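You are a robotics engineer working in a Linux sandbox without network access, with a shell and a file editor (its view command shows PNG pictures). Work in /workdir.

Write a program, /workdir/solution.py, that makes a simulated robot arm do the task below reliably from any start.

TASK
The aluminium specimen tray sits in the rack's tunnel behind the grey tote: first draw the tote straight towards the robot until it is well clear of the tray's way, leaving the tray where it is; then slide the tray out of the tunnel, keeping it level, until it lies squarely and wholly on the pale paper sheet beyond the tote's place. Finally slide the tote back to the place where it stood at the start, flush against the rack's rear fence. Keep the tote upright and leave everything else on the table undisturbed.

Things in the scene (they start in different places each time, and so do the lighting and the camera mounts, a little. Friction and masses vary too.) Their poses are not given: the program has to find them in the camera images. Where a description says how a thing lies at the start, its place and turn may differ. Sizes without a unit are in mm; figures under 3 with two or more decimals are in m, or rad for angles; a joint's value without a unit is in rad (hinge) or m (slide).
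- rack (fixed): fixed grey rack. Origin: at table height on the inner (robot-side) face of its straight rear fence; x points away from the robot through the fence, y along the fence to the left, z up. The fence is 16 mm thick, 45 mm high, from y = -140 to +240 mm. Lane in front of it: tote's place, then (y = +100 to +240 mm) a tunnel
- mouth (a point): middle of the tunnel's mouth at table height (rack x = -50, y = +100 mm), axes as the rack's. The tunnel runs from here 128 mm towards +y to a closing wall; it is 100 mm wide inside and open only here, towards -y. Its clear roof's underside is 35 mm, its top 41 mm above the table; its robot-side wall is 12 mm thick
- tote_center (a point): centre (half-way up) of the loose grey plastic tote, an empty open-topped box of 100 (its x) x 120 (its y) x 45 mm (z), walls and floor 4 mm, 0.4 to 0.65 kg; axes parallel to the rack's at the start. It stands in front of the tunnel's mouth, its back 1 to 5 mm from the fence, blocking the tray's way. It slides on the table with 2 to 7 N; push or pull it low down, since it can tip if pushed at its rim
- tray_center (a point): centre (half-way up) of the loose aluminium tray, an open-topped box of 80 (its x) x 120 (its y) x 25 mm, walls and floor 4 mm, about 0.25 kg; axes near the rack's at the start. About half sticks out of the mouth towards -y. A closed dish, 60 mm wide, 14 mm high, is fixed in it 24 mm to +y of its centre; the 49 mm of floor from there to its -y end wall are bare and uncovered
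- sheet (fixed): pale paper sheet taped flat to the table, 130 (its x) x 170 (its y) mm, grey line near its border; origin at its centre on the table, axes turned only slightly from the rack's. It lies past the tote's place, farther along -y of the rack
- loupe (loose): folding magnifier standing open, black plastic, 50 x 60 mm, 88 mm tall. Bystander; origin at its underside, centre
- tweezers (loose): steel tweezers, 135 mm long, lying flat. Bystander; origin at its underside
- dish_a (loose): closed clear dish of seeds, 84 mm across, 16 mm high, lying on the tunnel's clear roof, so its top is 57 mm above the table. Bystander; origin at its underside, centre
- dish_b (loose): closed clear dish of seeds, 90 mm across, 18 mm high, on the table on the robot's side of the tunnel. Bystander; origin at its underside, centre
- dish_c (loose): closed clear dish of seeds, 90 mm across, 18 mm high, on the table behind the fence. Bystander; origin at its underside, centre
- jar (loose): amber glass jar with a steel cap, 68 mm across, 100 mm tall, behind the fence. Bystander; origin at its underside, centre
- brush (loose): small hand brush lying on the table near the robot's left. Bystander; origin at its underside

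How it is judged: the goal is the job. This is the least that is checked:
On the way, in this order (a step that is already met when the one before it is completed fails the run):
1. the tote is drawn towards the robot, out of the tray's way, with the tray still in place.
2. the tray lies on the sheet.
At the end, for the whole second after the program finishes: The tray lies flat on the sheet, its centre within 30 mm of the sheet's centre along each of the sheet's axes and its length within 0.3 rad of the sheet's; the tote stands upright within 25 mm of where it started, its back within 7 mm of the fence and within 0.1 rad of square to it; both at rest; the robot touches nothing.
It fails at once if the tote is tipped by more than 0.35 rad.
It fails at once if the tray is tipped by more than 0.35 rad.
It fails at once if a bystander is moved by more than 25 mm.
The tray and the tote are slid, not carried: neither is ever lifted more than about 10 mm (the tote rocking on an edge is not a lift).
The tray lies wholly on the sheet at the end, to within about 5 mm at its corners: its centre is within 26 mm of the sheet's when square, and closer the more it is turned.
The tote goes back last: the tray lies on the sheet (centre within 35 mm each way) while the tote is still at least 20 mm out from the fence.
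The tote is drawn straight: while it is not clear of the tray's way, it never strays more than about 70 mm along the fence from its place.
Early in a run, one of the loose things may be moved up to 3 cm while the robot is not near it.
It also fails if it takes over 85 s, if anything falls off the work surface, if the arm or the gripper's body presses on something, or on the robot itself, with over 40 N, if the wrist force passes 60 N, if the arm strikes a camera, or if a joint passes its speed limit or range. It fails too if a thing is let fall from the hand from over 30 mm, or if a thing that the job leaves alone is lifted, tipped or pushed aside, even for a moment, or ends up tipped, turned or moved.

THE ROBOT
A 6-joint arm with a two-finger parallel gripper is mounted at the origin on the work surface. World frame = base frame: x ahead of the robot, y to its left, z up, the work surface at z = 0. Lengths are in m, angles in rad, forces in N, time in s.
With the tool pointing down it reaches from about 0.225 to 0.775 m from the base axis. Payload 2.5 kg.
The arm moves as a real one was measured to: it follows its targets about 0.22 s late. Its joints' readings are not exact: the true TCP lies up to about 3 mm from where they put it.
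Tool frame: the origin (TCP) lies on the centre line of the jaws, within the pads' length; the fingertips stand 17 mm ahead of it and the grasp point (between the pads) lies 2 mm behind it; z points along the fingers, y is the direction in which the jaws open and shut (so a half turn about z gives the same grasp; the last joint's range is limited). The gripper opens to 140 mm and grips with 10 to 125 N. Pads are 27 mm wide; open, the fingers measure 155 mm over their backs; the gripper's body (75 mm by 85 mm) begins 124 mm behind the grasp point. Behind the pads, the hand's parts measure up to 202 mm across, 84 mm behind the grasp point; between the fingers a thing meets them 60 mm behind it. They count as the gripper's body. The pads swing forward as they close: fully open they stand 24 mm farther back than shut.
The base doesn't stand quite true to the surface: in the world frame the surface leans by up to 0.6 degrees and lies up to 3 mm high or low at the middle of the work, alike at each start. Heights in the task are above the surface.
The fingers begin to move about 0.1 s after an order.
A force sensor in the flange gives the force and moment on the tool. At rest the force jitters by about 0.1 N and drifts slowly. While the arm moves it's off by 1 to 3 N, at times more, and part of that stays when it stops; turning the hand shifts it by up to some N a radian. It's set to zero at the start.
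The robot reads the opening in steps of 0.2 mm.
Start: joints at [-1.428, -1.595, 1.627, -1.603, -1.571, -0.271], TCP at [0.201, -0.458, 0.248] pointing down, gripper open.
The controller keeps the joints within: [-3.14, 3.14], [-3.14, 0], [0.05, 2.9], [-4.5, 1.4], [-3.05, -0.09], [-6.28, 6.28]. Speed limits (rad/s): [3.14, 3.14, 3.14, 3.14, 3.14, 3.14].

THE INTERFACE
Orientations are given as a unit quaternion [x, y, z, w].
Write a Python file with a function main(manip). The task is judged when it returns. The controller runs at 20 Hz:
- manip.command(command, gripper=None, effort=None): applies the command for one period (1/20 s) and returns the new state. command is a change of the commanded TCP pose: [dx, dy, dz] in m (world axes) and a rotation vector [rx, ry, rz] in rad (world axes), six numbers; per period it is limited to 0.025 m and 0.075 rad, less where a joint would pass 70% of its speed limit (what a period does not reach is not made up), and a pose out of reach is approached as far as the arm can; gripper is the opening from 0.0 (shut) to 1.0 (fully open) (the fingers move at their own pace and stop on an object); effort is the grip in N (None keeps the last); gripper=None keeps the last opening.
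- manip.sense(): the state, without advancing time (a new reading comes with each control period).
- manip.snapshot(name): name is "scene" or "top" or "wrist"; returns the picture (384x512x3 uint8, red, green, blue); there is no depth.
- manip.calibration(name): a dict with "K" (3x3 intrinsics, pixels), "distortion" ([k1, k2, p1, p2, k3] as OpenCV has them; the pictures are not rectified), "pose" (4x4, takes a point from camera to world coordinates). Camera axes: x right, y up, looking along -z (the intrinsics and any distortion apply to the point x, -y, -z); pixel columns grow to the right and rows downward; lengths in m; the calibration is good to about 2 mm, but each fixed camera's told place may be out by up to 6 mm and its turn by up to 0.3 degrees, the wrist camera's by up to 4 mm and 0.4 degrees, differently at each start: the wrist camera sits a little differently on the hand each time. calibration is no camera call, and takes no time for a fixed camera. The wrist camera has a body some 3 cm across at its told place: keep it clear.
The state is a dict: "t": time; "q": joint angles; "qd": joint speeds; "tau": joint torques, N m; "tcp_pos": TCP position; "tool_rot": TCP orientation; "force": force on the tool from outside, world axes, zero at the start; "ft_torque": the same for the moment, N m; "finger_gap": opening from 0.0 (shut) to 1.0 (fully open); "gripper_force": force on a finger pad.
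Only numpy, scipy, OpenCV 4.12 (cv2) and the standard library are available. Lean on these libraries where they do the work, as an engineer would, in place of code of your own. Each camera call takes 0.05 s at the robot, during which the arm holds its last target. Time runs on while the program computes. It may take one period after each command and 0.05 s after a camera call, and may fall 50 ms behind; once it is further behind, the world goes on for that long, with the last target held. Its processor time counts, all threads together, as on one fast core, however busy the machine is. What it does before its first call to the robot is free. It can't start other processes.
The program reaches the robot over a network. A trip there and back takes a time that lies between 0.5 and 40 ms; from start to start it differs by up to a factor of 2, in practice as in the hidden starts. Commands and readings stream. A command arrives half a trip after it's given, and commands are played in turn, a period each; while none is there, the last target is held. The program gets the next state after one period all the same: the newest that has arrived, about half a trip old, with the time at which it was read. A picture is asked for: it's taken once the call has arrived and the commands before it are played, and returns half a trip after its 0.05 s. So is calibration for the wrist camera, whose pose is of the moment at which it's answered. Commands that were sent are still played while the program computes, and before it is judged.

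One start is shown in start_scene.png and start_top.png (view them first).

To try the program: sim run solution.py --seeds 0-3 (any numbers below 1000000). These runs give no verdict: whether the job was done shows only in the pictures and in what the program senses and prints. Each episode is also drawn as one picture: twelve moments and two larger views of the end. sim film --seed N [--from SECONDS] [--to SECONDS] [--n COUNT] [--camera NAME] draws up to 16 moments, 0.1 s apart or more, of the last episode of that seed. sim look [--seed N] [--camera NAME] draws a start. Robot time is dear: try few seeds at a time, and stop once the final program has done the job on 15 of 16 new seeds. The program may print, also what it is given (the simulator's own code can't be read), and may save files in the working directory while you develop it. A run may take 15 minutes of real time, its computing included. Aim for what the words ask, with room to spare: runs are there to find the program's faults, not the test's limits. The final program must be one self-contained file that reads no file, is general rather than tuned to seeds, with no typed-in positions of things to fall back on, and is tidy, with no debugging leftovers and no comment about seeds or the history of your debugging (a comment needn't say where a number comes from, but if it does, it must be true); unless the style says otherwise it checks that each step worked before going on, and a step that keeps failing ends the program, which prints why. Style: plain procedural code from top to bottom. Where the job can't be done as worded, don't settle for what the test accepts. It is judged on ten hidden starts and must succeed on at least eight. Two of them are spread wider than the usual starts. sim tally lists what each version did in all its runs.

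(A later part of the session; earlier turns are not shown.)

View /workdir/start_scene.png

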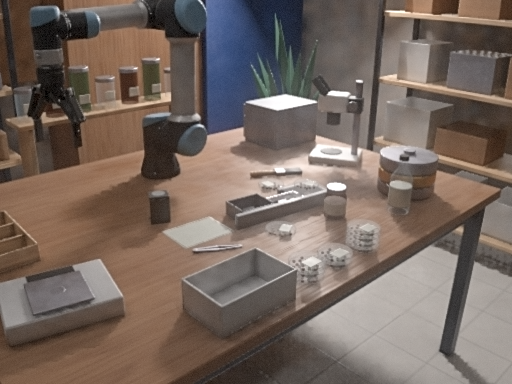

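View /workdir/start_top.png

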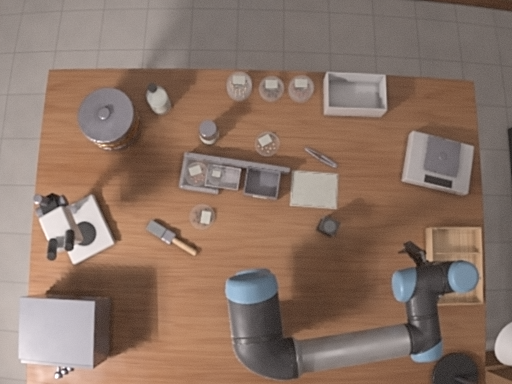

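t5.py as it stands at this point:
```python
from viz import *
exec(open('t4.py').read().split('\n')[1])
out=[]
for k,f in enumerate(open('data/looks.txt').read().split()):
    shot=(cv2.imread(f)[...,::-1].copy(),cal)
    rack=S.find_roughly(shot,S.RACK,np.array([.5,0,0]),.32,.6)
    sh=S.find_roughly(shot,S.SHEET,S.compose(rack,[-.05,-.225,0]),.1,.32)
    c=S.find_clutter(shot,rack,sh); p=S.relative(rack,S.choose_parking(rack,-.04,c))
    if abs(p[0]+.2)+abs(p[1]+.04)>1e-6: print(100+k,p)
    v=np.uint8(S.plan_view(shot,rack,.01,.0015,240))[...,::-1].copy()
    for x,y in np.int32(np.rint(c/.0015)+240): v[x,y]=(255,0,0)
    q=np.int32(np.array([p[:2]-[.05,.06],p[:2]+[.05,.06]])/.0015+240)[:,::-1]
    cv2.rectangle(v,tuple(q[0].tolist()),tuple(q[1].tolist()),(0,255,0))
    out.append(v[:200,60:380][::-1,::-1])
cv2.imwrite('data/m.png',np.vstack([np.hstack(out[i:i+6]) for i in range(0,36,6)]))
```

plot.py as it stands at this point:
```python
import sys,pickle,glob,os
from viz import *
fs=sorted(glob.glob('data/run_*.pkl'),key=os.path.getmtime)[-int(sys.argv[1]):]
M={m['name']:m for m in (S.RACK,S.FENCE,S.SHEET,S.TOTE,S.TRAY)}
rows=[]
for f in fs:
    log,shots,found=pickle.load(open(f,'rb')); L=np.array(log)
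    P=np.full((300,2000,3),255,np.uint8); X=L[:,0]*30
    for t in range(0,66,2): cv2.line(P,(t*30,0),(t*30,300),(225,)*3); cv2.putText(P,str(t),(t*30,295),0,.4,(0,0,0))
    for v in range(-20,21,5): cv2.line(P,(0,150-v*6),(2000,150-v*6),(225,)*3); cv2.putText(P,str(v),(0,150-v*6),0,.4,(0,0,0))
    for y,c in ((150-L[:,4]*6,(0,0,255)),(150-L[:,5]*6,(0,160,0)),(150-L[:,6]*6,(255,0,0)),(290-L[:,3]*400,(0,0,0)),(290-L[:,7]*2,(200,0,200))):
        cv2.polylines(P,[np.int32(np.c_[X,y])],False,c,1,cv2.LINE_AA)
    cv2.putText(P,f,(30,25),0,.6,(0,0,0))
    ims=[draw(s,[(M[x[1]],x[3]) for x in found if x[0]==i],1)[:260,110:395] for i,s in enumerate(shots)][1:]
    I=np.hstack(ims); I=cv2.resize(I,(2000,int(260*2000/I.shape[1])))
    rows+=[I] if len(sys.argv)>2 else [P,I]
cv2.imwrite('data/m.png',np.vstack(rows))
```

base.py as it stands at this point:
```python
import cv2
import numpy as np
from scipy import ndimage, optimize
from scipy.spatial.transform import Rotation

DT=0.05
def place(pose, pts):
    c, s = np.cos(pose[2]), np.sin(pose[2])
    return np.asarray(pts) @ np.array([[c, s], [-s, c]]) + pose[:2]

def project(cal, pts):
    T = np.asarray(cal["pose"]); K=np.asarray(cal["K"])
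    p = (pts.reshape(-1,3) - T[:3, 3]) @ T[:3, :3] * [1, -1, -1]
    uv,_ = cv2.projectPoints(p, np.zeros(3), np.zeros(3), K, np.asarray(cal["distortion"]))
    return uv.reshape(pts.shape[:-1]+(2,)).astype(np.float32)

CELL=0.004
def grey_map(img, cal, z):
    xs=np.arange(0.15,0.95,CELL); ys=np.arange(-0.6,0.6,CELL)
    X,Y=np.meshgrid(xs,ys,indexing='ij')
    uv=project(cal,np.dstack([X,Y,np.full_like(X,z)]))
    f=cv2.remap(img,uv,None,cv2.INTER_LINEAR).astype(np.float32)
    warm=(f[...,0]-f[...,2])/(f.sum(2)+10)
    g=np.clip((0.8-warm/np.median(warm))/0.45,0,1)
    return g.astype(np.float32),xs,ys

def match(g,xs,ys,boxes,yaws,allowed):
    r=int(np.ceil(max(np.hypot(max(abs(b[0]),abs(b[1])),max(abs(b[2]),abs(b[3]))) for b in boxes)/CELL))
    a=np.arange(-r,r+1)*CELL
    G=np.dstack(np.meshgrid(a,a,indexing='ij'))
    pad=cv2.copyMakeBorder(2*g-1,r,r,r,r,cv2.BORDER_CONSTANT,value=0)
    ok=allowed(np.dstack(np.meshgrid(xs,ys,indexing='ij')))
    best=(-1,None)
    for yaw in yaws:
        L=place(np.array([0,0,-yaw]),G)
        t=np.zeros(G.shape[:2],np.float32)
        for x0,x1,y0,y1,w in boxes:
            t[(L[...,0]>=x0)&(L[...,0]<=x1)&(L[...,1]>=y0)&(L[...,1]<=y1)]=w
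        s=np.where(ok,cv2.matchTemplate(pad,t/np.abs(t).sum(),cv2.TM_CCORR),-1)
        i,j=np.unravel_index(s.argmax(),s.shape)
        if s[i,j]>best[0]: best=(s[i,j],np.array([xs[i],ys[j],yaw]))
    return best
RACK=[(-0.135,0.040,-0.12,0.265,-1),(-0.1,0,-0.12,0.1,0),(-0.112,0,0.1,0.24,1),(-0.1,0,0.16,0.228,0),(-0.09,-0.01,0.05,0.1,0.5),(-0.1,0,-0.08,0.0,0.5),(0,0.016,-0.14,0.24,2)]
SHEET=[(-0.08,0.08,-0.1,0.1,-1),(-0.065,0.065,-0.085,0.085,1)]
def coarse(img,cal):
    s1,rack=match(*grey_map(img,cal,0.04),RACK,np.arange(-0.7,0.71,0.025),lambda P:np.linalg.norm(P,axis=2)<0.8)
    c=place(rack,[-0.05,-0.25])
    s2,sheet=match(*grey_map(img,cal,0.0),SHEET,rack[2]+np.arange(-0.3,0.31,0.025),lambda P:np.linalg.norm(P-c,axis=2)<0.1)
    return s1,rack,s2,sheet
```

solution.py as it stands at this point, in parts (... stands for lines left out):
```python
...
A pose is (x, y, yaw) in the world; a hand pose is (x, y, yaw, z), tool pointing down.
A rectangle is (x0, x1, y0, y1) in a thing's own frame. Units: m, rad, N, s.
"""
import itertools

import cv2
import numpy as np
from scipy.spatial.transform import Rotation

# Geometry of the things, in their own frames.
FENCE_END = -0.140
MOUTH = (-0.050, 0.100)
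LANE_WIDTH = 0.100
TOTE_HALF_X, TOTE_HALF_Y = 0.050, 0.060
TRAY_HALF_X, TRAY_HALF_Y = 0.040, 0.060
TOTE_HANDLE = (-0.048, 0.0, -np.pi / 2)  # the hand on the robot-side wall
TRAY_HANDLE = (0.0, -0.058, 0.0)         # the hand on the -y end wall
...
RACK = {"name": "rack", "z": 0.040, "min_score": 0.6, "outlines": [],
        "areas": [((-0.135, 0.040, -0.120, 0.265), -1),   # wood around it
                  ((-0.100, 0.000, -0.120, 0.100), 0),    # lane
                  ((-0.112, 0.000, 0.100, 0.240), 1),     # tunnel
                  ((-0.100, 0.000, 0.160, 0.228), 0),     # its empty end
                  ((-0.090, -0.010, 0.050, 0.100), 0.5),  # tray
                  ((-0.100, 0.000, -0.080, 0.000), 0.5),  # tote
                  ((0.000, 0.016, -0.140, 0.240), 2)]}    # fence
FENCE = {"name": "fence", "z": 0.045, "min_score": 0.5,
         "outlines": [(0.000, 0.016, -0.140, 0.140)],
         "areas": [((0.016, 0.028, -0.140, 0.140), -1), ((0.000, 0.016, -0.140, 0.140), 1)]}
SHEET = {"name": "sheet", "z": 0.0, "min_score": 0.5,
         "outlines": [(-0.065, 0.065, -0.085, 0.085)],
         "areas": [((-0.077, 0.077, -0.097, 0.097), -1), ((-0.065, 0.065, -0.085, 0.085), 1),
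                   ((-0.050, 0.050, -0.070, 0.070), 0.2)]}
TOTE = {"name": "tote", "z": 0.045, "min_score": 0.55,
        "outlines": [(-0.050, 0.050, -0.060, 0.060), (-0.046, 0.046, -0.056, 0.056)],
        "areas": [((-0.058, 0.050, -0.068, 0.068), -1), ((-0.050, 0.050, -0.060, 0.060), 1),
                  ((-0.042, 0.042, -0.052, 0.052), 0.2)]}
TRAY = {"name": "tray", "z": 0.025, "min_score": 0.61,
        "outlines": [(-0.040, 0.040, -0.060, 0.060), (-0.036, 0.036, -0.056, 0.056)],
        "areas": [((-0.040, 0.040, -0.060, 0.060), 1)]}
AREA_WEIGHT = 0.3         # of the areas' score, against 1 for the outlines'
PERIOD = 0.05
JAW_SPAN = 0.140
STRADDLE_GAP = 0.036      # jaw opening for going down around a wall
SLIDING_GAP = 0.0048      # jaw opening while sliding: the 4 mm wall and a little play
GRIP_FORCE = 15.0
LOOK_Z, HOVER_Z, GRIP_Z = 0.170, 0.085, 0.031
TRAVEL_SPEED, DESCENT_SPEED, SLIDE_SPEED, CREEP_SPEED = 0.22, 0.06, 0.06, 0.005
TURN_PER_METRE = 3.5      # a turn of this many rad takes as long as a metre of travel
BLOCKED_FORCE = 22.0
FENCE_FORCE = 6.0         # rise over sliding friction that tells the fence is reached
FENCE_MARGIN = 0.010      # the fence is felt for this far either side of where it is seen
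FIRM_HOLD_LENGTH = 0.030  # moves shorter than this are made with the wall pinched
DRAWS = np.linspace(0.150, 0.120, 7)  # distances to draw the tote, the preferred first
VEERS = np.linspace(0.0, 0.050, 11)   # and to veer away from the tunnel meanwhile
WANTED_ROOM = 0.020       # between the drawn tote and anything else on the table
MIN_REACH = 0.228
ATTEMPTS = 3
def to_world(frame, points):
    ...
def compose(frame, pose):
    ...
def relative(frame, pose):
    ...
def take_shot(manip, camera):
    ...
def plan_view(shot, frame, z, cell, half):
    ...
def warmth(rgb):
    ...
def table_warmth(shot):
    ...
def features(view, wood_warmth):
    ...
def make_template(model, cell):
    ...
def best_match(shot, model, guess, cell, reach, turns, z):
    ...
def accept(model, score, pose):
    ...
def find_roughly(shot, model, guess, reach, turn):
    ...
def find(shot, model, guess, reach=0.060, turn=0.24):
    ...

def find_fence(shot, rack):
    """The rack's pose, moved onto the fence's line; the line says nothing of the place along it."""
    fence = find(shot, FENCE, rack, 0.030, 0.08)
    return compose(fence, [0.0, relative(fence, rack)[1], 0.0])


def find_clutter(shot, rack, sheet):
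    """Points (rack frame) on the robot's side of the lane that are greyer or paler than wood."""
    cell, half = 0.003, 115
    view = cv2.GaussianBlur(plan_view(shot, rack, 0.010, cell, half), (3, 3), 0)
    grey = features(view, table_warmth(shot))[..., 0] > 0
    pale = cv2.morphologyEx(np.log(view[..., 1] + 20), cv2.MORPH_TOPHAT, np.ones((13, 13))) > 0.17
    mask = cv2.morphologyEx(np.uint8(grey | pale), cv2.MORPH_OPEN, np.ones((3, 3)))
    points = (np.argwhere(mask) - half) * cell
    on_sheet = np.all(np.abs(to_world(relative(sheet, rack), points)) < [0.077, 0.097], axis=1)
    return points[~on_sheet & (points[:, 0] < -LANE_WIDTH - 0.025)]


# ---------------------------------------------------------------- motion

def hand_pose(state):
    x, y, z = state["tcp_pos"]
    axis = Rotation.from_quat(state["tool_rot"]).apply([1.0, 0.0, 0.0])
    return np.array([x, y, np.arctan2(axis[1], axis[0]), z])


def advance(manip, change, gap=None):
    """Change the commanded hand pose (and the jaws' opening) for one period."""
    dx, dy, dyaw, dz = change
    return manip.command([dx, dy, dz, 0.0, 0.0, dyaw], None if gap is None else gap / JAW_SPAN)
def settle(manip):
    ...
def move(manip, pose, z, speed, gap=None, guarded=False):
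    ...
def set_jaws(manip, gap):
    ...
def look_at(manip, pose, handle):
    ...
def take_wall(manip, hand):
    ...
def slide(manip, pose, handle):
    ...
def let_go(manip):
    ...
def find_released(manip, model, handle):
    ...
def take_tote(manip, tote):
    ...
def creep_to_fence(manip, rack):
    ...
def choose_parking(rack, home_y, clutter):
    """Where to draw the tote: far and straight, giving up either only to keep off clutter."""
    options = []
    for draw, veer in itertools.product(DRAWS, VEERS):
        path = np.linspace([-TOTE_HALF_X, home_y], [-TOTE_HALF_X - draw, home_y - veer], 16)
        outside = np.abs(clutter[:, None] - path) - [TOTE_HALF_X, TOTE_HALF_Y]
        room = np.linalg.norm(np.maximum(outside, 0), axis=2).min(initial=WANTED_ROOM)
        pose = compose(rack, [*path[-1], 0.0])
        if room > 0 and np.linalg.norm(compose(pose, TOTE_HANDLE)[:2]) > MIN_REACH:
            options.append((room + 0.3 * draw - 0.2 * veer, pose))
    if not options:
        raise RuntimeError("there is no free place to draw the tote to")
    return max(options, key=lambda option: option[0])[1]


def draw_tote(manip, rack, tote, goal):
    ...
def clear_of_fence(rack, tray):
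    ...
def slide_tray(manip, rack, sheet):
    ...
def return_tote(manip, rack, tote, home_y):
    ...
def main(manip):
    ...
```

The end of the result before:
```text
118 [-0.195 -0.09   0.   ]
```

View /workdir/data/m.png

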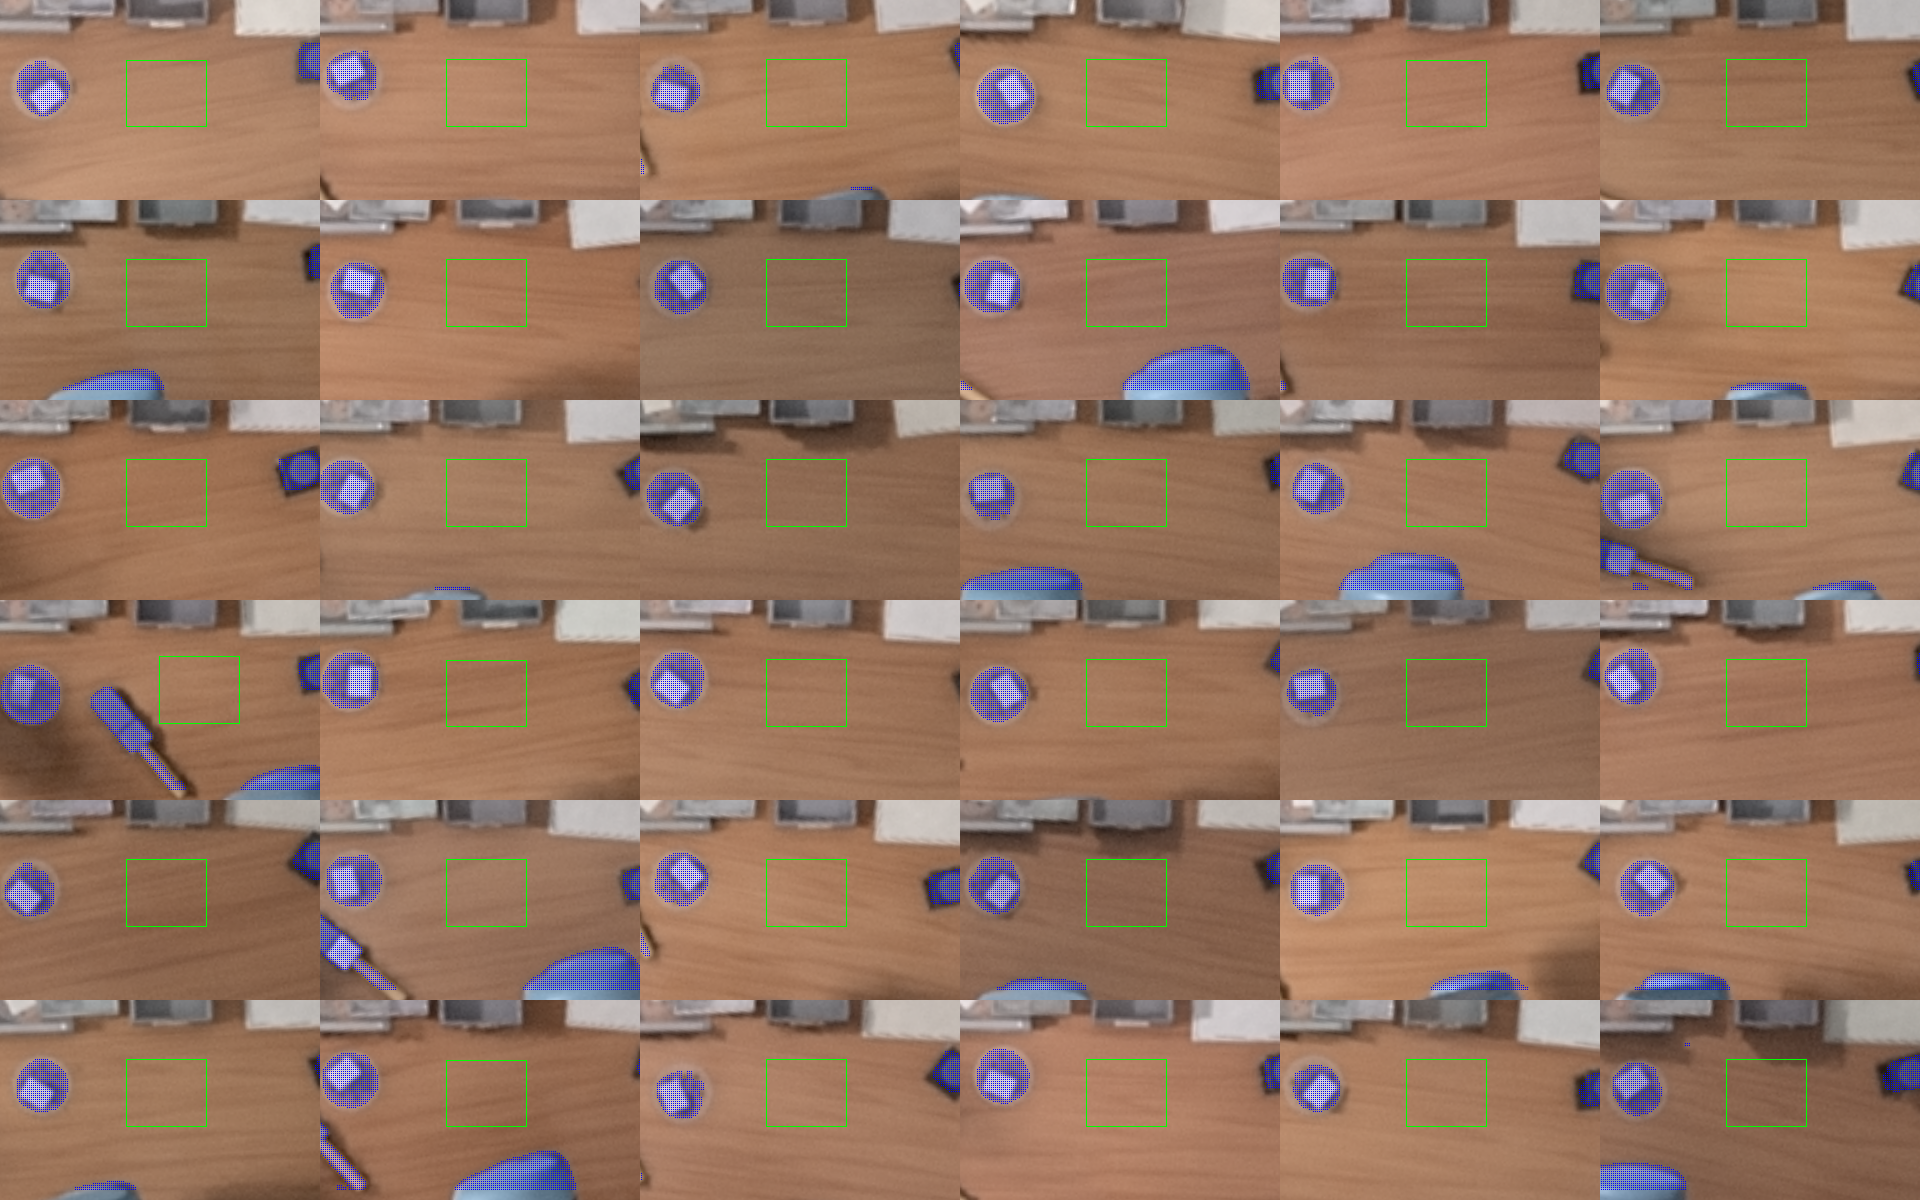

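```bash
cd /workdir; python3 - <<'E'
s=open('solution.py').read()
a=s.index("def find_clutter"); b=s.index("# ---------------------------------------------------------------- motion")
s=s[:a]+'''def find_clutter(shot, rack, sheet):
    """Points (rack frame) of things on the robot's side of the lane.

    A thing is a grey patch together with any pale part joined to it, such as a wooden handle.
    """
    cell, half = 0.003, 115
    view = cv2.GaussianBlur(plan_view(shot, rack, 0.010, cell, half), (3, 3), 0)
    points = (np.dstack(np.indices(view.shape[:2])) - half) * cell
    on_sheet = np.all(np.abs(to_world(relative(sheet, rack), points)) < [0.077, 0.097], axis=2)
    searched = ~on_sheet & (points[..., 0] < -LANE_WIDTH - 0.025)
    grey = features(view, table_warmth(shot))[..., 0] > 0
    grey = ndimage.binary_opening(grey & searched, np.ones((4, 4)))
    pale = ndimage.white_tophat(np.log(view[..., 1] + 20), size=13) > 0.17
    pale = ndimage.binary_opening(pale & searched, np.ones((3, 3)))
    joined = ndimage.binary_closing(grey | pale, iterations=2)
    return points[ndimage.binary_propagation(grey, mask=joined)]


'''+s[b:]
s=s.replace("from scipy.spatial","from scipy import ndimage\nfrom scipy.spatial")
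s=s.replace("(room + 0.3 * draw - 0.2 * veer, pose)","(room - 8 * (DRAWS[0] - draw) ** 2 - 5 * veer ** 2, pose)")
open('solution.py','w').write(s)
E
python3 t5.py; cp data/m.png data/m2.png; cat solution.py wrap.txt > dev.py; sim run dev.py --seeds 118; python3 plot.py 1; sim film --seed 118 --from 4 --to 15 --n 6 --camera wrist
```

View /workdir/data/m2.png

View /workdir/data/m.png

```text
118 [-0.175 -0.075  0.   ]
seed 118: ran (50.84 s, 2.21 s of it while the program computed)
  peaks (forces smoothed over 0.04 s; joint_speed as a share of its limit): {'wrist_N': 17.35, 'joint_speed': 0.53}
  printed:
    Tote drawn: 34 mm clear of the lane.
    Tray slid: 2, 1 mm and -0.00 rad from its place on the sheet.
    Tote back: 0.2 mm from the fence, 0 mm along it from its place, 0.00 rad from square.
    Done.
    542_216 rack:0.94 sheet:0.81 fence:0.80 tote:0.78 tote:0.75 sheet:0.84 fence:0.77 tray:0.79 tray:0.72 tote:0.76 tote:0.76
seed 118 drawn, picture: /workdir/pics/film_9_118.png
1 run
picture: /workdir/pics/part_0_118.png
```

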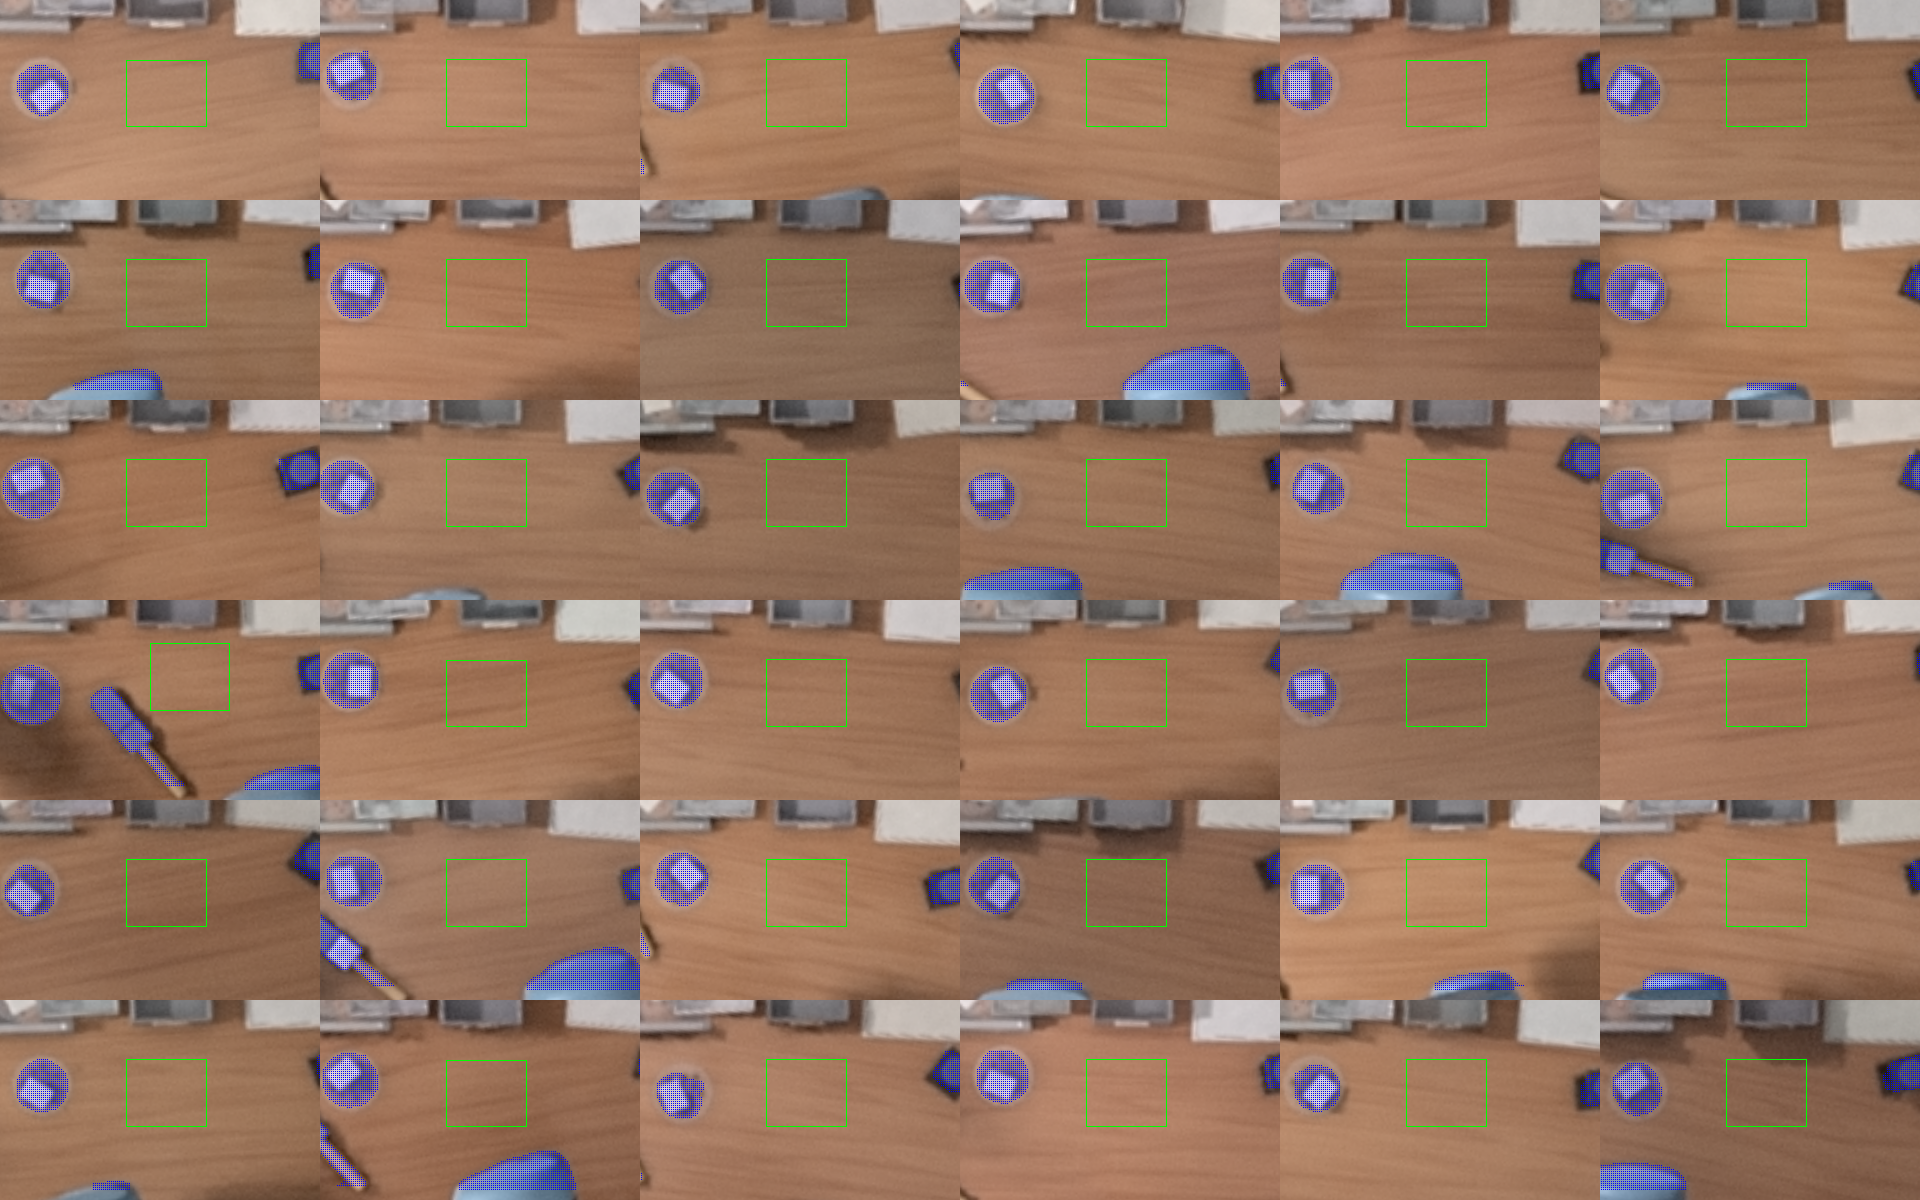

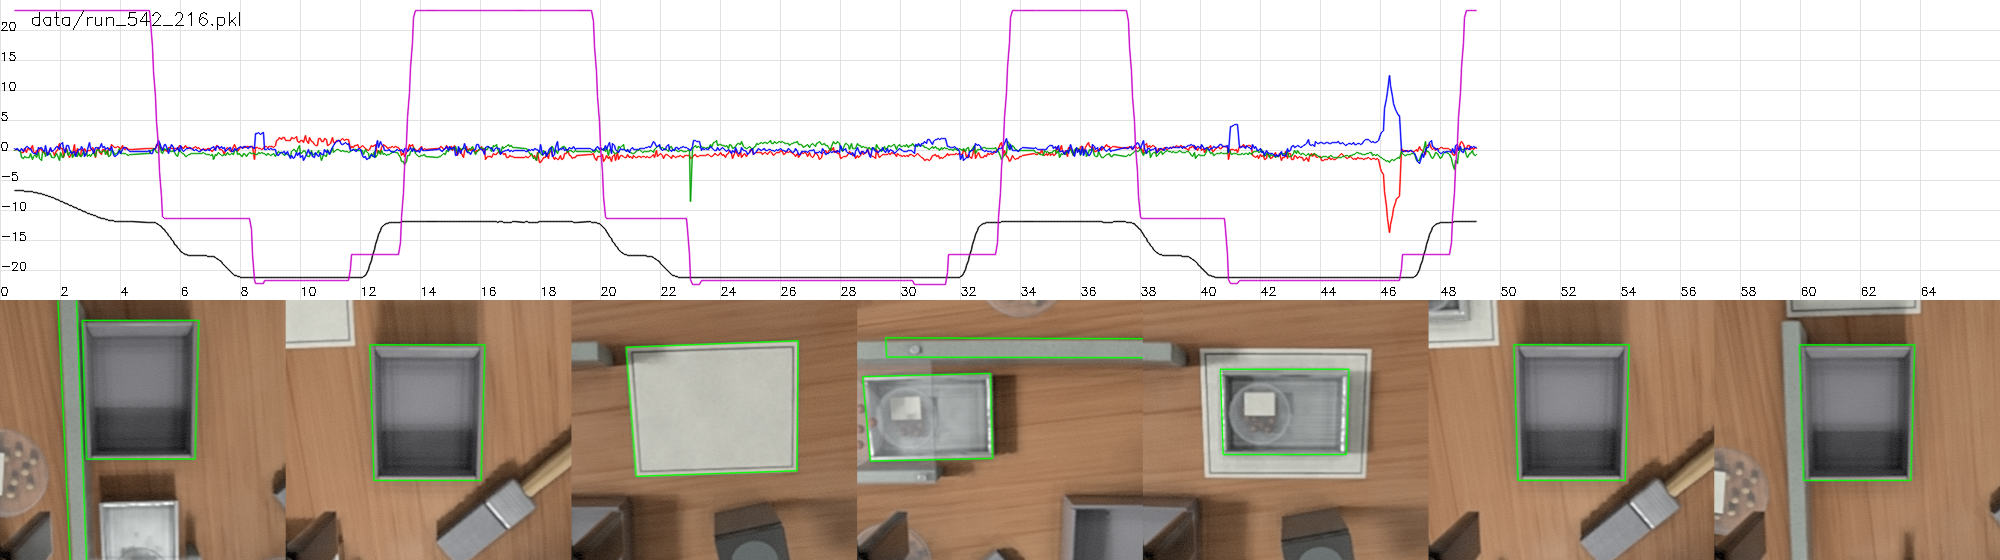

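```bash
cd /workdir; cat solution.py > fault.py; cat >> fault.py <<'E'

_tw=take_wall; _lg=let_go; N=[0,0]
def take_wall(m,h):
    N[0]+=1
    return _tw(m, compose(h,[0,-0.035,0]) if N[0]==1 else h)
def let_go(m):
    N[1]+=1
    if N[1]==3: move(m,compose(hand_pose(m.sense())[:3],[-0.012,0,0.12]),GRIP_Z,0.03)
    _lg(m)
E
sim run fault.py --seeds 109; cat solution.py; awk 'length>100' solution.py
```

```text
seed 109: ran (69.58 s, 3.05 s of it while the program computed)
  peaks (forces smoothed over 0.04 s; joint_speed as a share of its limit): {'wrist_N': 21.93, 'joint_speed': 0.56}
  printed:
    No wall between the pads: they stopped 0.0 mm apart.
    Tote drawn: -97 mm clear of the lane.
    Tote drawn: 54 mm clear of the lane.
    Tray slid: -22, -5 mm and 0.12 rad from its place on the sheet.
    Tray slid: -0, -4 mm and 0.00 rad from its place on the sheet.
    Tote back: -0.0 mm from the fence, -0 mm along it from its place, 0.00 rad from square.
    Done.
seed 109 drawn, picture: /workdir/pics/film_10_109.png
1 run
"""Draw the tote out, slide the tray onto the sheet, and push the tote back.

The top camera finds the rack and the sheet roughly. The wrist camera measures each
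thing before it is handled and again afterwards. A box is moved by one of its walls,
which stands between the pads with a little play, so that the box slides on the
table under its own weight, however the table leans.

A pose is (x, y, yaw) in the world; a hand pose is (x, y, yaw, z), tool pointing down.
A rectangle is (x0, x1, y0, y1) in a thing's own frame. Units: m, rad, N, s.
"""
import itertools

import cv2
import numpy as np
from scipy import ndimage
from scipy.spatial.transform import Rotation

# Geometry of the things, in their own frames.
FENCE_END = -0.140
MOUTH = (-0.050, 0.100)
LANE_WIDTH = 0.100
TOTE_HALF_X, TOTE_HALF_Y = 0.050, 0.060
TRAY_HALF_X, TRAY_HALF_Y = 0.040, 0.060
TOTE_HANDLE = (-0.048, 0.0, -np.pi / 2)  # the hand on the robot-side wall
TRAY_HANDLE = (0.0, -0.058, 0.0)         # the hand on the -y end wall

# How the things look from above. "areas" are painted in turn, with a weight that is
# positive for grey and negative for bare wood; "outlines" are edges at height "z".
RACK = {"name": "rack", "z": 0.040, "min_score": 0.6, "outlines": [],
        "areas": [((-0.135, 0.040, -0.120, 0.265), -1),   # wood around it
                  ((-0.100, 0.000, -0.120, 0.100), 0),    # lane
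                  ((-0.112, 0.000, 0.100, 0.240), 1),     # tunnel
                  ((-0.100, 0.000, 0.160, 0.228), 0),     # its empty end
                  ((-0.090, -0.010, 0.050, 0.100), 0.5),  # tray
                  ((-0.100, 0.000, -0.080, 0.000), 0.5),  # tote
                  ((0.000, 0.016, -0.140, 0.240), 2)]}    # fence
FENCE = {"name": "fence", "z": 0.045, "min_score": 0.5,
         "outlines": [(0.000, 0.016, -0.140, 0.140)],
         "areas": [((0.016, 0.028, -0.140, 0.140), -1), ((0.000, 0.016, -0.140, 0.140), 1)]}
SHEET = {"name": "sheet", "z": 0.0, "min_score": 0.5,
         "outlines": [(-0.065, 0.065, -0.085, 0.085)],
         "areas": [((-0.077, 0.077, -0.097, 0.097), -1), ((-0.065, 0.065, -0.085, 0.085), 1),
                   ((-0.050, 0.050, -0.070, 0.070), 0.2)]}
TOTE = {"name": "tote", "z": 0.045, "min_score": 0.55,
        "outlines": [(-0.050, 0.050, -0.060, 0.060), (-0.046, 0.046, -0.056, 0.056)],
        "areas": [((-0.058, 0.050, -0.068, 0.068), -1), ((-0.050, 0.050, -0.060, 0.060), 1),
                  ((-0.042, 0.042, -0.052, 0.052), 0.2)]}
TRAY = {"name": "tray", "z": 0.025, "min_score": 0.61,
        "outlines": [(-0.040, 0.040, -0.060, 0.060), (-0.036, 0.036, -0.056, 0.056)],
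        "areas": [((-0.040, 0.040, -0.060, 0.060), 1)]}
AREA_WEIGHT = 0.3         # of the areas' score, against 1 for the outlines'

PERIOD = 0.05
JAW_SPAN = 0.140
STRADDLE_GAP = 0.036      # jaw opening for going down around a wall
SLIDING_GAP = 0.0048      # jaw opening while sliding: the 4 mm wall and a little play
GRIP_FORCE = 15.0
LOOK_Z, HOVER_Z, GRIP_Z = 0.170, 0.085, 0.031
TRAVEL_SPEED, DESCENT_SPEED, SLIDE_SPEED, CREEP_SPEED = 0.22, 0.06, 0.06, 0.005
TURN_PER_METRE = 3.5      # a turn of this many rad takes as long as a metre of travel
BLOCKED_FORCE = 22.0
FENCE_FORCE = 6.0         # rise over sliding friction that tells the fence is reached
FENCE_MARGIN = 0.010      # the fence is felt for this far either side of where it is seen
FIRM_HOLD_LENGTH = 0.030  # moves shorter than this are made with the wall pinched
DRAWS = np.linspace(0.150, 0.120, 7)  # distances to draw the tote, the preferred first
VEERS = np.linspace(0.0, 0.050, 11)   # and to veer away from the tunnel meanwhile
WANTED_ROOM = 0.020       # between the drawn tote and anything else on the table
MIN_REACH = 0.228
ATTEMPTS = 3


# ---------------------------------------------------------------- plane geometry

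def to_world(frame, points):
    """World x, y of points given in a frame."""
    c, s = np.cos(frame[2]), np.sin(frame[2])
    return np.asarray(points) @ np.array([[c, s], [-s, c]]) + frame[:2]


def compose(frame, pose):
    """World pose of a pose given in a frame."""
    return np.append(to_world(frame, pose[:2]), frame[2] + pose[2])


def relative(frame, pose):
    """A world pose as seen from a frame."""
    return compose(np.array([0.0, 0.0, -frame[2]]), pose - [frame[0], frame[1], 0.0])


# ---------------------------------------------------------------- vision

def take_shot(manip, camera):
    return manip.snapshot(camera), manip.calibration(camera)


def plan_view(shot, frame, z, cell, half):
    """The picture laid on the plane at height z: rows along the frame's x, columns along y."""
    picture, calibration = shot
    ticks = np.arange(-half, half + 1) * cell
    xy = to_world(frame, np.dstack(np.meshgrid(ticks, ticks, indexing="ij")).reshape(-1, 2))
    camera = np.asarray(calibration["pose"])
    points = (np.insert(xy, 2, z, axis=1) - camera[:3, 3]) @ camera[:3, :3] * [1, -1, -1]
    pixels, _ = cv2.projectPoints(points, np.zeros(3), np.zeros(3), np.asarray(calibration["K"]),
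                                  np.asarray(calibration["distortion"]))
    pixels = pixels.reshape(len(ticks), len(ticks), 2).astype(np.float32)
    return cv2.remap(picture.astype(np.float32), pixels, None, cv2.INTER_LINEAR,
                     borderMode=cv2.BORDER_REPLICATE)


def warmth(rgb):
    """Red over blue, regardless of brightness: high on the wood, near zero on grey things."""
    red, green, blue = cv2.split(rgb)
    return (red - blue) / (red + green + blue + 10)


def table_warmth(shot):
    """Warmth of the wood, which fills most of every picture."""
    return float(np.percentile(warmth(shot[0][::4, ::4].astype(np.float32)), 75))


def features(view, wood_warmth):
    """Three layers: greyness (-1 to 1) and the strength of edges across x and y (0 to 1)."""
    layers = [np.clip((0.575 - warmth(view) / wood_warmth) / 0.225, -1, 1)]
    log_view = cv2.log(view + 20)
    for dx, dy in ((0, 1), (1, 0)):
        slope = np.abs(cv2.Sobel(log_view, cv2.CV_32F, dx, dy, scale=1 / 8))
        slope = sum(cv2.split(slope)) / 3
        layers.append(slope / (slope + 0.04))
    return cv2.merge(layers)


def make_template(model, cell):
    """Weights on the three feature layers, centred on the thing's origin; 1 is a perfect score."""
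    extent = np.abs([rectangle for rectangle, _ in model["areas"]]).max(axis=0)
    half = np.ceil(extent.reshape(2, 2).max(axis=1) / cell).astype(int)
    template = np.zeros((*(2 * half + 1), 3), np.float32)
    for rectangle, weight in model["areas"]:
        x0, x1, y0, y1 = np.rint(np.divide(rectangle, cell)).astype(int) + half.repeat(2)
        template[x0:x1 + 1, y0:y1 + 1, 0] = weight
    template *= AREA_WEIGHT / np.abs(template).sum()
    for rectangle in model["outlines"]:
        x0, x1, y0, y1 = np.rint(np.divide(rectangle, cell)).astype(int) + half.repeat(2)
        template[[x0, x1], y0:y1 + 1, 1] = 1
        template[x0:x1 + 1, [y0, y1], 2] = 1
    template[..., 1:] /= max(template[..., 1:].sum(), 1)
    return template / np.abs(template).sum()


def best_match(shot, model, guess, cell, reach, turns, z):
    """Best score and pose of a model within reach of the guess, trying each of the turns."""
    template = make_template(model, cell)
    steps = int(reach / cell)
    rows, columns = np.add(template.shape[:2], 2 * steps)
    half = int(np.hypot(rows, columns) / 2)
    view = plan_view(shot, guess, z, cell, half)
    wood_warmth = table_warmth(shot)
    found = []
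    for turn in turns:
        warp = cv2.getRotationMatrix2D((half, half), -np.degrees(turn), 1.0)
        warp[:, 2] += [columns // 2 - half, rows // 2 - half]
        layers = features(cv2.warpAffine(view, warp, (columns, rows)), wood_warmth)
        scores = cv2.matchTemplate(layers, template, cv2.TM_CCORR)
        _, score, _, (column, row) = cv2.minMaxLoc(scores)
        shift = [(row - steps) * cell, (column - steps) * cell, 0.0]
        found.append((score, compose(guess + [0.0, 0.0, turn], shift)))
    return max(found, key=lambda match: match[0])


def accept(model, score, pose):
    if score < model["min_score"]:
        raise RuntimeError(f"the {model['name']} was not found (best match {score:.2f})")
    return pose


def find_roughly(shot, model, guess, reach, turn):
    """Pose of a thing in the top camera's picture."""
    turns = np.arange(-turn, turn + 0.01, 0.04)
    return accept(model, *best_match(shot, model, guess, 0.004, reach, turns, model["z"]))


def find(shot, model, guess, reach=0.060, turn=0.24):
    """Pose of a thing in a wrist picture. Several heights allow for table and camera error."""
    turns = np.arange(-turn, turn + 0.01, 0.02)
    _, pose = best_match(shot, model, guess, 0.001, reach, turns, model["z"])
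    turns = np.linspace(-0.015, 0.015, 7)
    found = [best_match(shot, model, pose, 0.001, 0.006, turns, model["z"] + dz)
             for dz in (-0.006, 0.0, 0.006)]
    return accept(model, *max(found, key=lambda match: match[0]))


def find_fence(shot, rack):
    """The rack's pose, moved onto the fence's line; the line says nothing of the place along it."""
    fence = find(shot, FENCE, rack, 0.030, 0.08)
    return compose(fence, [0.0, relative(fence, rack)[1], 0.0])


def find_clutter(shot, rack, sheet):
    """Points (rack frame) of things on the robot's side of the lane.

    A thing is a grey patch together with any pale part joined to it, such as a wooden handle.
    """
    cell, half = 0.003, 115
    view = cv2.GaussianBlur(plan_view(shot, rack, 0.010, cell, half), (3, 3), 0)
    points = (np.dstack(np.indices(view.shape[:2])) - half) * cell
    on_sheet = np.all(np.abs(to_world(relative(sheet, rack), points)) < [0.077, 0.097], axis=2)
    searched = ~on_sheet & (points[..., 0] < -LANE_WIDTH - 0.025)
    grey = features(view, table_warmth(shot))[..., 0] > 0
    grey = ndimage.binary_opening(grey & searched, np.ones((4, 4)))
    pale = ndimage.white_tophat(np.log(view[..., 1] + 20), size=13) > 0.17
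    pale = ndimage.binary_opening(pale & searched, np.ones((3, 3)))
    joined = ndimage.binary_closing(grey | pale, iterations=2)
    return points[ndimage.binary_propagation(grey, mask=joined)]


# ---------------------------------------------------------------- motion

def hand_pose(state):
    x, y, z = state["tcp_pos"]
    axis = Rotation.from_quat(state["tool_rot"]).apply([1.0, 0.0, 0.0])
    return np.array([x, y, np.arctan2(axis[1], axis[0]), z])


def advance(manip, change, gap=None):
    """Change the commanded hand pose (and the jaws' opening) for one period."""
    dx, dy, dyaw, dz = change
    return manip.command([dx, dy, dz, 0.0, 0.0, dyaw], None if gap is None else gap / JAW_SPAN)


def settle(manip):
    """Wait until the arm has caught up with its target."""
    for count in range(25):
        state = advance(manip, np.zeros(4))
        if count >= 5 and np.abs(state["qd"]).max() < 0.008:
            break


def move(manip, pose, z, speed, gap=None, guarded=False):
    """Move the hand straight, from rest to rest. A guarded move returns False if blocked."""
    before = manip.sense()
    start = hand_pose(before)
    change = np.append(pose, z) - start
    length = max(np.linalg.norm(change[[0, 1, 3]]), abs(change[2]) / TURN_PER_METRE)
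    count = max(int(np.ceil(length / speed / PERIOD)), 8)
    progress = (1 - np.cos(np.linspace(0, np.pi, count + 1))) / 2
    for done, step in zip(progress[1:], np.diff(progress)):
        state = advance(manip, step * change, gap)
        if guarded and np.linalg.norm(state["force"] - before["force"]) > BLOCKED_FORCE:
            print("The hand is blocked; backing off.")
            advance(manip, 1.5 * (hand_pose(state) - (start + done * change)))
            settle(manip)
            return False
    settle(manip)
    return True


def set_jaws(manip, gap):
    """Drive the jaws towards an opening; return the opening at which they stop."""
    readings = []
    for count in range(60):
        state = manip.command(np.zeros(6), gap / JAW_SPAN, GRIP_FORCE)
        readings.append(state["finger_gap"] * JAW_SPAN)
        if count >= 5 and np.ptp(readings[-4:]) < 0.0003:
            break
    return readings[-1]


def look_at(manip, pose, handle):
    """Wrist picture from straight above a pose, with the hand turned as for that handle."""
    camera = np.asarray(manip.calibration("wrist")["pose"])[:2, 3]
    offset = relative(hand_pose(manip.sense())[:3], np.append(camera, 0.0))
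    hand = compose(pose + [0.0, 0.0, handle[2]], [-offset[0], -offset[1], 0.0])
    move(manip, hand, LOOK_Z, TRAVEL_SPEED, gap=JAW_SPAN)
    return take_shot(manip, "wrist")


# ---------------------------------------------------------------- handling a box

def take_wall(manip, hand):
    """Go down around a wall and close on it. True if the wall is there."""
    move(manip, hand, HOVER_Z, TRAVEL_SPEED / 2, gap=STRADDLE_GAP)
    set_jaws(manip, STRADDLE_GAP)
    if not move(manip, hand, GRIP_Z, DESCENT_SPEED, guarded=True):
        return False
    thickness = set_jaws(manip, 0.0)
    if not 0.0012 < thickness < 0.008:
        print(f"No wall between the pads: they stopped {thickness * 1000:.1f} mm apart.")
        return False
    return True


def slide(manip, pose, handle):
    """Slide the held box to a pose, pinched only for a small correction. False if blocked."""
    hand = compose(pose, handle)
    length = np.linalg.norm(hand[:2] - manip.sense()["tcp_pos"][:2])
    set_jaws(manip, 0.0 if length < FIRM_HOLD_LENGTH else SLIDING_GAP)
    return move(manip, hand, GRIP_Z, SLIDE_SPEED, guarded=True)


def let_go(manip):
    set_jaws(manip, STRADDLE_GAP / 2)
    move(manip, hand_pose(manip.sense())[:3], LOOK_Z, TRAVEL_SPEED)


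def find_released(manip, model, handle):
    """Look at the box that the hand has just left, and return its pose."""
    expected = compose(hand_pose(manip.sense())[:3], relative(np.array(handle), np.zeros(3)))
    return find(look_at(manip, expected, handle), model, expected)


def take_tote(manip, tote):
    """Take the tote's wall from a little nearer, so that closing never jams it on the fence."""
    return take_wall(manip, compose(tote, np.add(TOTE_HANDLE, [-0.004, 0.0, 0.0])))


def creep_to_fence(manip, rack):
    """Push the held tote slowly on until the force rises above that of its sliding."""
    ahead = np.array([np.cos(rack[2]), np.sin(rack[2]), 0.0, 0.0])
    step = CREEP_SPEED * PERIOD
    loads = []
    for count in range(int(2 * FENCE_MARGIN / step)):
        state = advance(manip, step * ahead, SLIDING_GAP)
        loads.append(-state["force"][:2] @ ahead[:2])
        if count >= 10 and loads[-1] > np.median(loads[8:]) + FENCE_FORCE:
            advance(manip, -5 * step * ahead)
            break
    settle(manip)


# ---------------------------------------------------------------- the three steps

def choose_parking(rack, home_y, clutter):
    """Where to draw the tote: far and straight, giving up either only to keep off clutter."""
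    options = []
    for draw, veer in itertools.product(DRAWS, VEERS):
        path = np.linspace([-TOTE_HALF_X, home_y], [-TOTE_HALF_X - draw, home_y - veer], 16)
        outside = np.abs(clutter[:, None] - path) - [TOTE_HALF_X, TOTE_HALF_Y]
        room = np.linalg.norm(np.maximum(outside, 0), axis=2).min(initial=WANTED_ROOM)
        pose = compose(rack, [*path[-1], 0.0])
        if room > 0 and np.linalg.norm(compose(pose, TOTE_HANDLE)[:2]) > MIN_REACH:
            options.append((room - 8 * (DRAWS[0] - draw) ** 2 - 5 * veer ** 2, pose))
    if not options:
        raise RuntimeError("there is no free place to draw the tote to")
    return max(options, key=lambda option: option[0])[1]


def draw_tote(manip, rack, tote, goal):
    """Draw the tote out of the lane; return where it then stands."""
    for _ in range(ATTEMPTS):
        if take_tote(manip, tote):
            slide(manip, goal, TOTE_HANDLE)
        let_go(manip)
        tote = find_released(manip, TOTE, TOTE_HANDLE)
        clearance = -relative(rack, tote)[0] - TOTE_HALF_X - LANE_WIDTH
        print(f"Tote drawn: {clearance * 1000:.0f} mm clear of the lane.")
        if clearance > 0.012:
            return tote
    raise RuntimeError("the tote could not be drawn clear of the tray's way")


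def clear_of_fence(rack, tray):
    """A tray pose, shifted towards the robot if its rear corner would meet the fence."""
    x, y, _ = relative(rack, compose(tray, [TRAY_HALF_X, TRAY_HALF_Y, 0.0]))
    overlap = max(x + 0.004, 0.0) if y > FENCE_END - 0.020 else 0.0
    return compose(rack, relative(rack, tray) - [overlap, 0.0, 0.0])


def slide_tray(manip, rack, sheet):
    """Slide the tray out of the tunnel and along the lane, and square it on the sheet."""
    sheet = find(look_at(manip, sheet, TRAY_HANDLE), SHEET, sheet, 0.03, 0.1)
    shot = look_at(manip, compose(rack, [MOUTH[0], MOUTH[1] - TRAY_HALF_Y, 0.0]), TRAY_HANDLE)
    rack = find_fence(shot, rack)
    tray = find(shot, TRAY, compose(rack, [*MOUTH, 0.0]))
    goal = clear_of_fence(rack, sheet)
    goal_x, goal_y, _ = relative(rack, goal)
    exit_y = MOUTH[1] - TRAY_HALF_Y - 0.020
    for _ in range(ATTEMPTS):
        x, y, _ = relative(rack, tray)
        lane = [(x, exit_y, 0.0), (min(goal_x, MOUTH[0]), goal_y, 0.0)]
        way = [compose(rack, point) for point in lane if point[1] < y - 0.030]
        if (take_wall(manip, compose(tray, TRAY_HANDLE))
                and all(slide(manip, pose, TRAY_HANDLE) for pose in way)):
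            slide(manip, goal, TRAY_HANDLE)
        let_go(manip)
        tray = find_released(manip, TRAY, TRAY_HANDLE)
        error = relative(goal, tray)
        print(f"Tray slid: {error[0] * 1000:.0f}, {error[1] * 1000:.0f} mm and "
              f"{error[2]:.2f} rad from its place on the sheet.")
        if np.all(np.abs(error) < [0.012, 0.012, 0.07]):
            return
    raise RuntimeError("the tray could not be laid squarely on the sheet")


def return_tote(manip, rack, tote, home_y):
    """Push the tote back to its place along the fence, flush against it."""
    short = compose(rack, [-TOTE_HALF_X - FENCE_MARGIN, home_y, 0.0])
    tote = find(look_at(manip, tote, TOTE_HANDLE), TOTE, tote)
    for _ in range(ATTEMPTS):
        if take_tote(manip, tote) and slide(manip, short, TOTE_HANDLE):
            creep_to_fence(manip, rack)
        let_go(manip)
        tote = find_released(manip, TOTE, TOTE_HANDLE)
        error = relative(rack, tote) - [-TOTE_HALF_X, home_y, 0.0]
        print(f"Tote back: {-error[0] * 1000:.1f} mm from the fence, {error[1] * 1000:.0f} mm "
              f"along it from its place, {error[2]:.2f} rad from square.")
        if np.all(np.abs(error) < [0.004, 0.012, 0.04]):
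            return
    raise RuntimeError("the tote could not be put back flush against the fence")


def main(manip):
    try:
        shot = take_shot(manip, "top")
        middle_of_reach = np.array([0.5, 0.0, 0.0])
        rack = find_roughly(shot, RACK, middle_of_reach, 0.32, 0.6)
        past_fence = compose(rack, [MOUTH[0], FENCE_END - 0.085, 0.0])
        sheet = find_roughly(shot, SHEET, past_fence, 0.10, 0.32)
        clutter = find_clutter(shot, rack, sheet)

        before_tray = compose(rack, [MOUTH[0], MOUTH[1] - 0.140, 0.0])
        shot = look_at(manip, before_tray, TOTE_HANDLE)
        rack = find_fence(shot, rack)
        tote = find(shot, TOTE, before_tray)
        home_y = relative(rack, tote)[1]

        tote = draw_tote(manip, rack, tote, choose_parking(rack, home_y, clutter))
        slide_tray(manip, rack, sheet)
        return_tote(manip, rack, tote, home_y)
        print("Done.")
    except RuntimeError as reason:
        print(f"Stopped: {reason}.")
```

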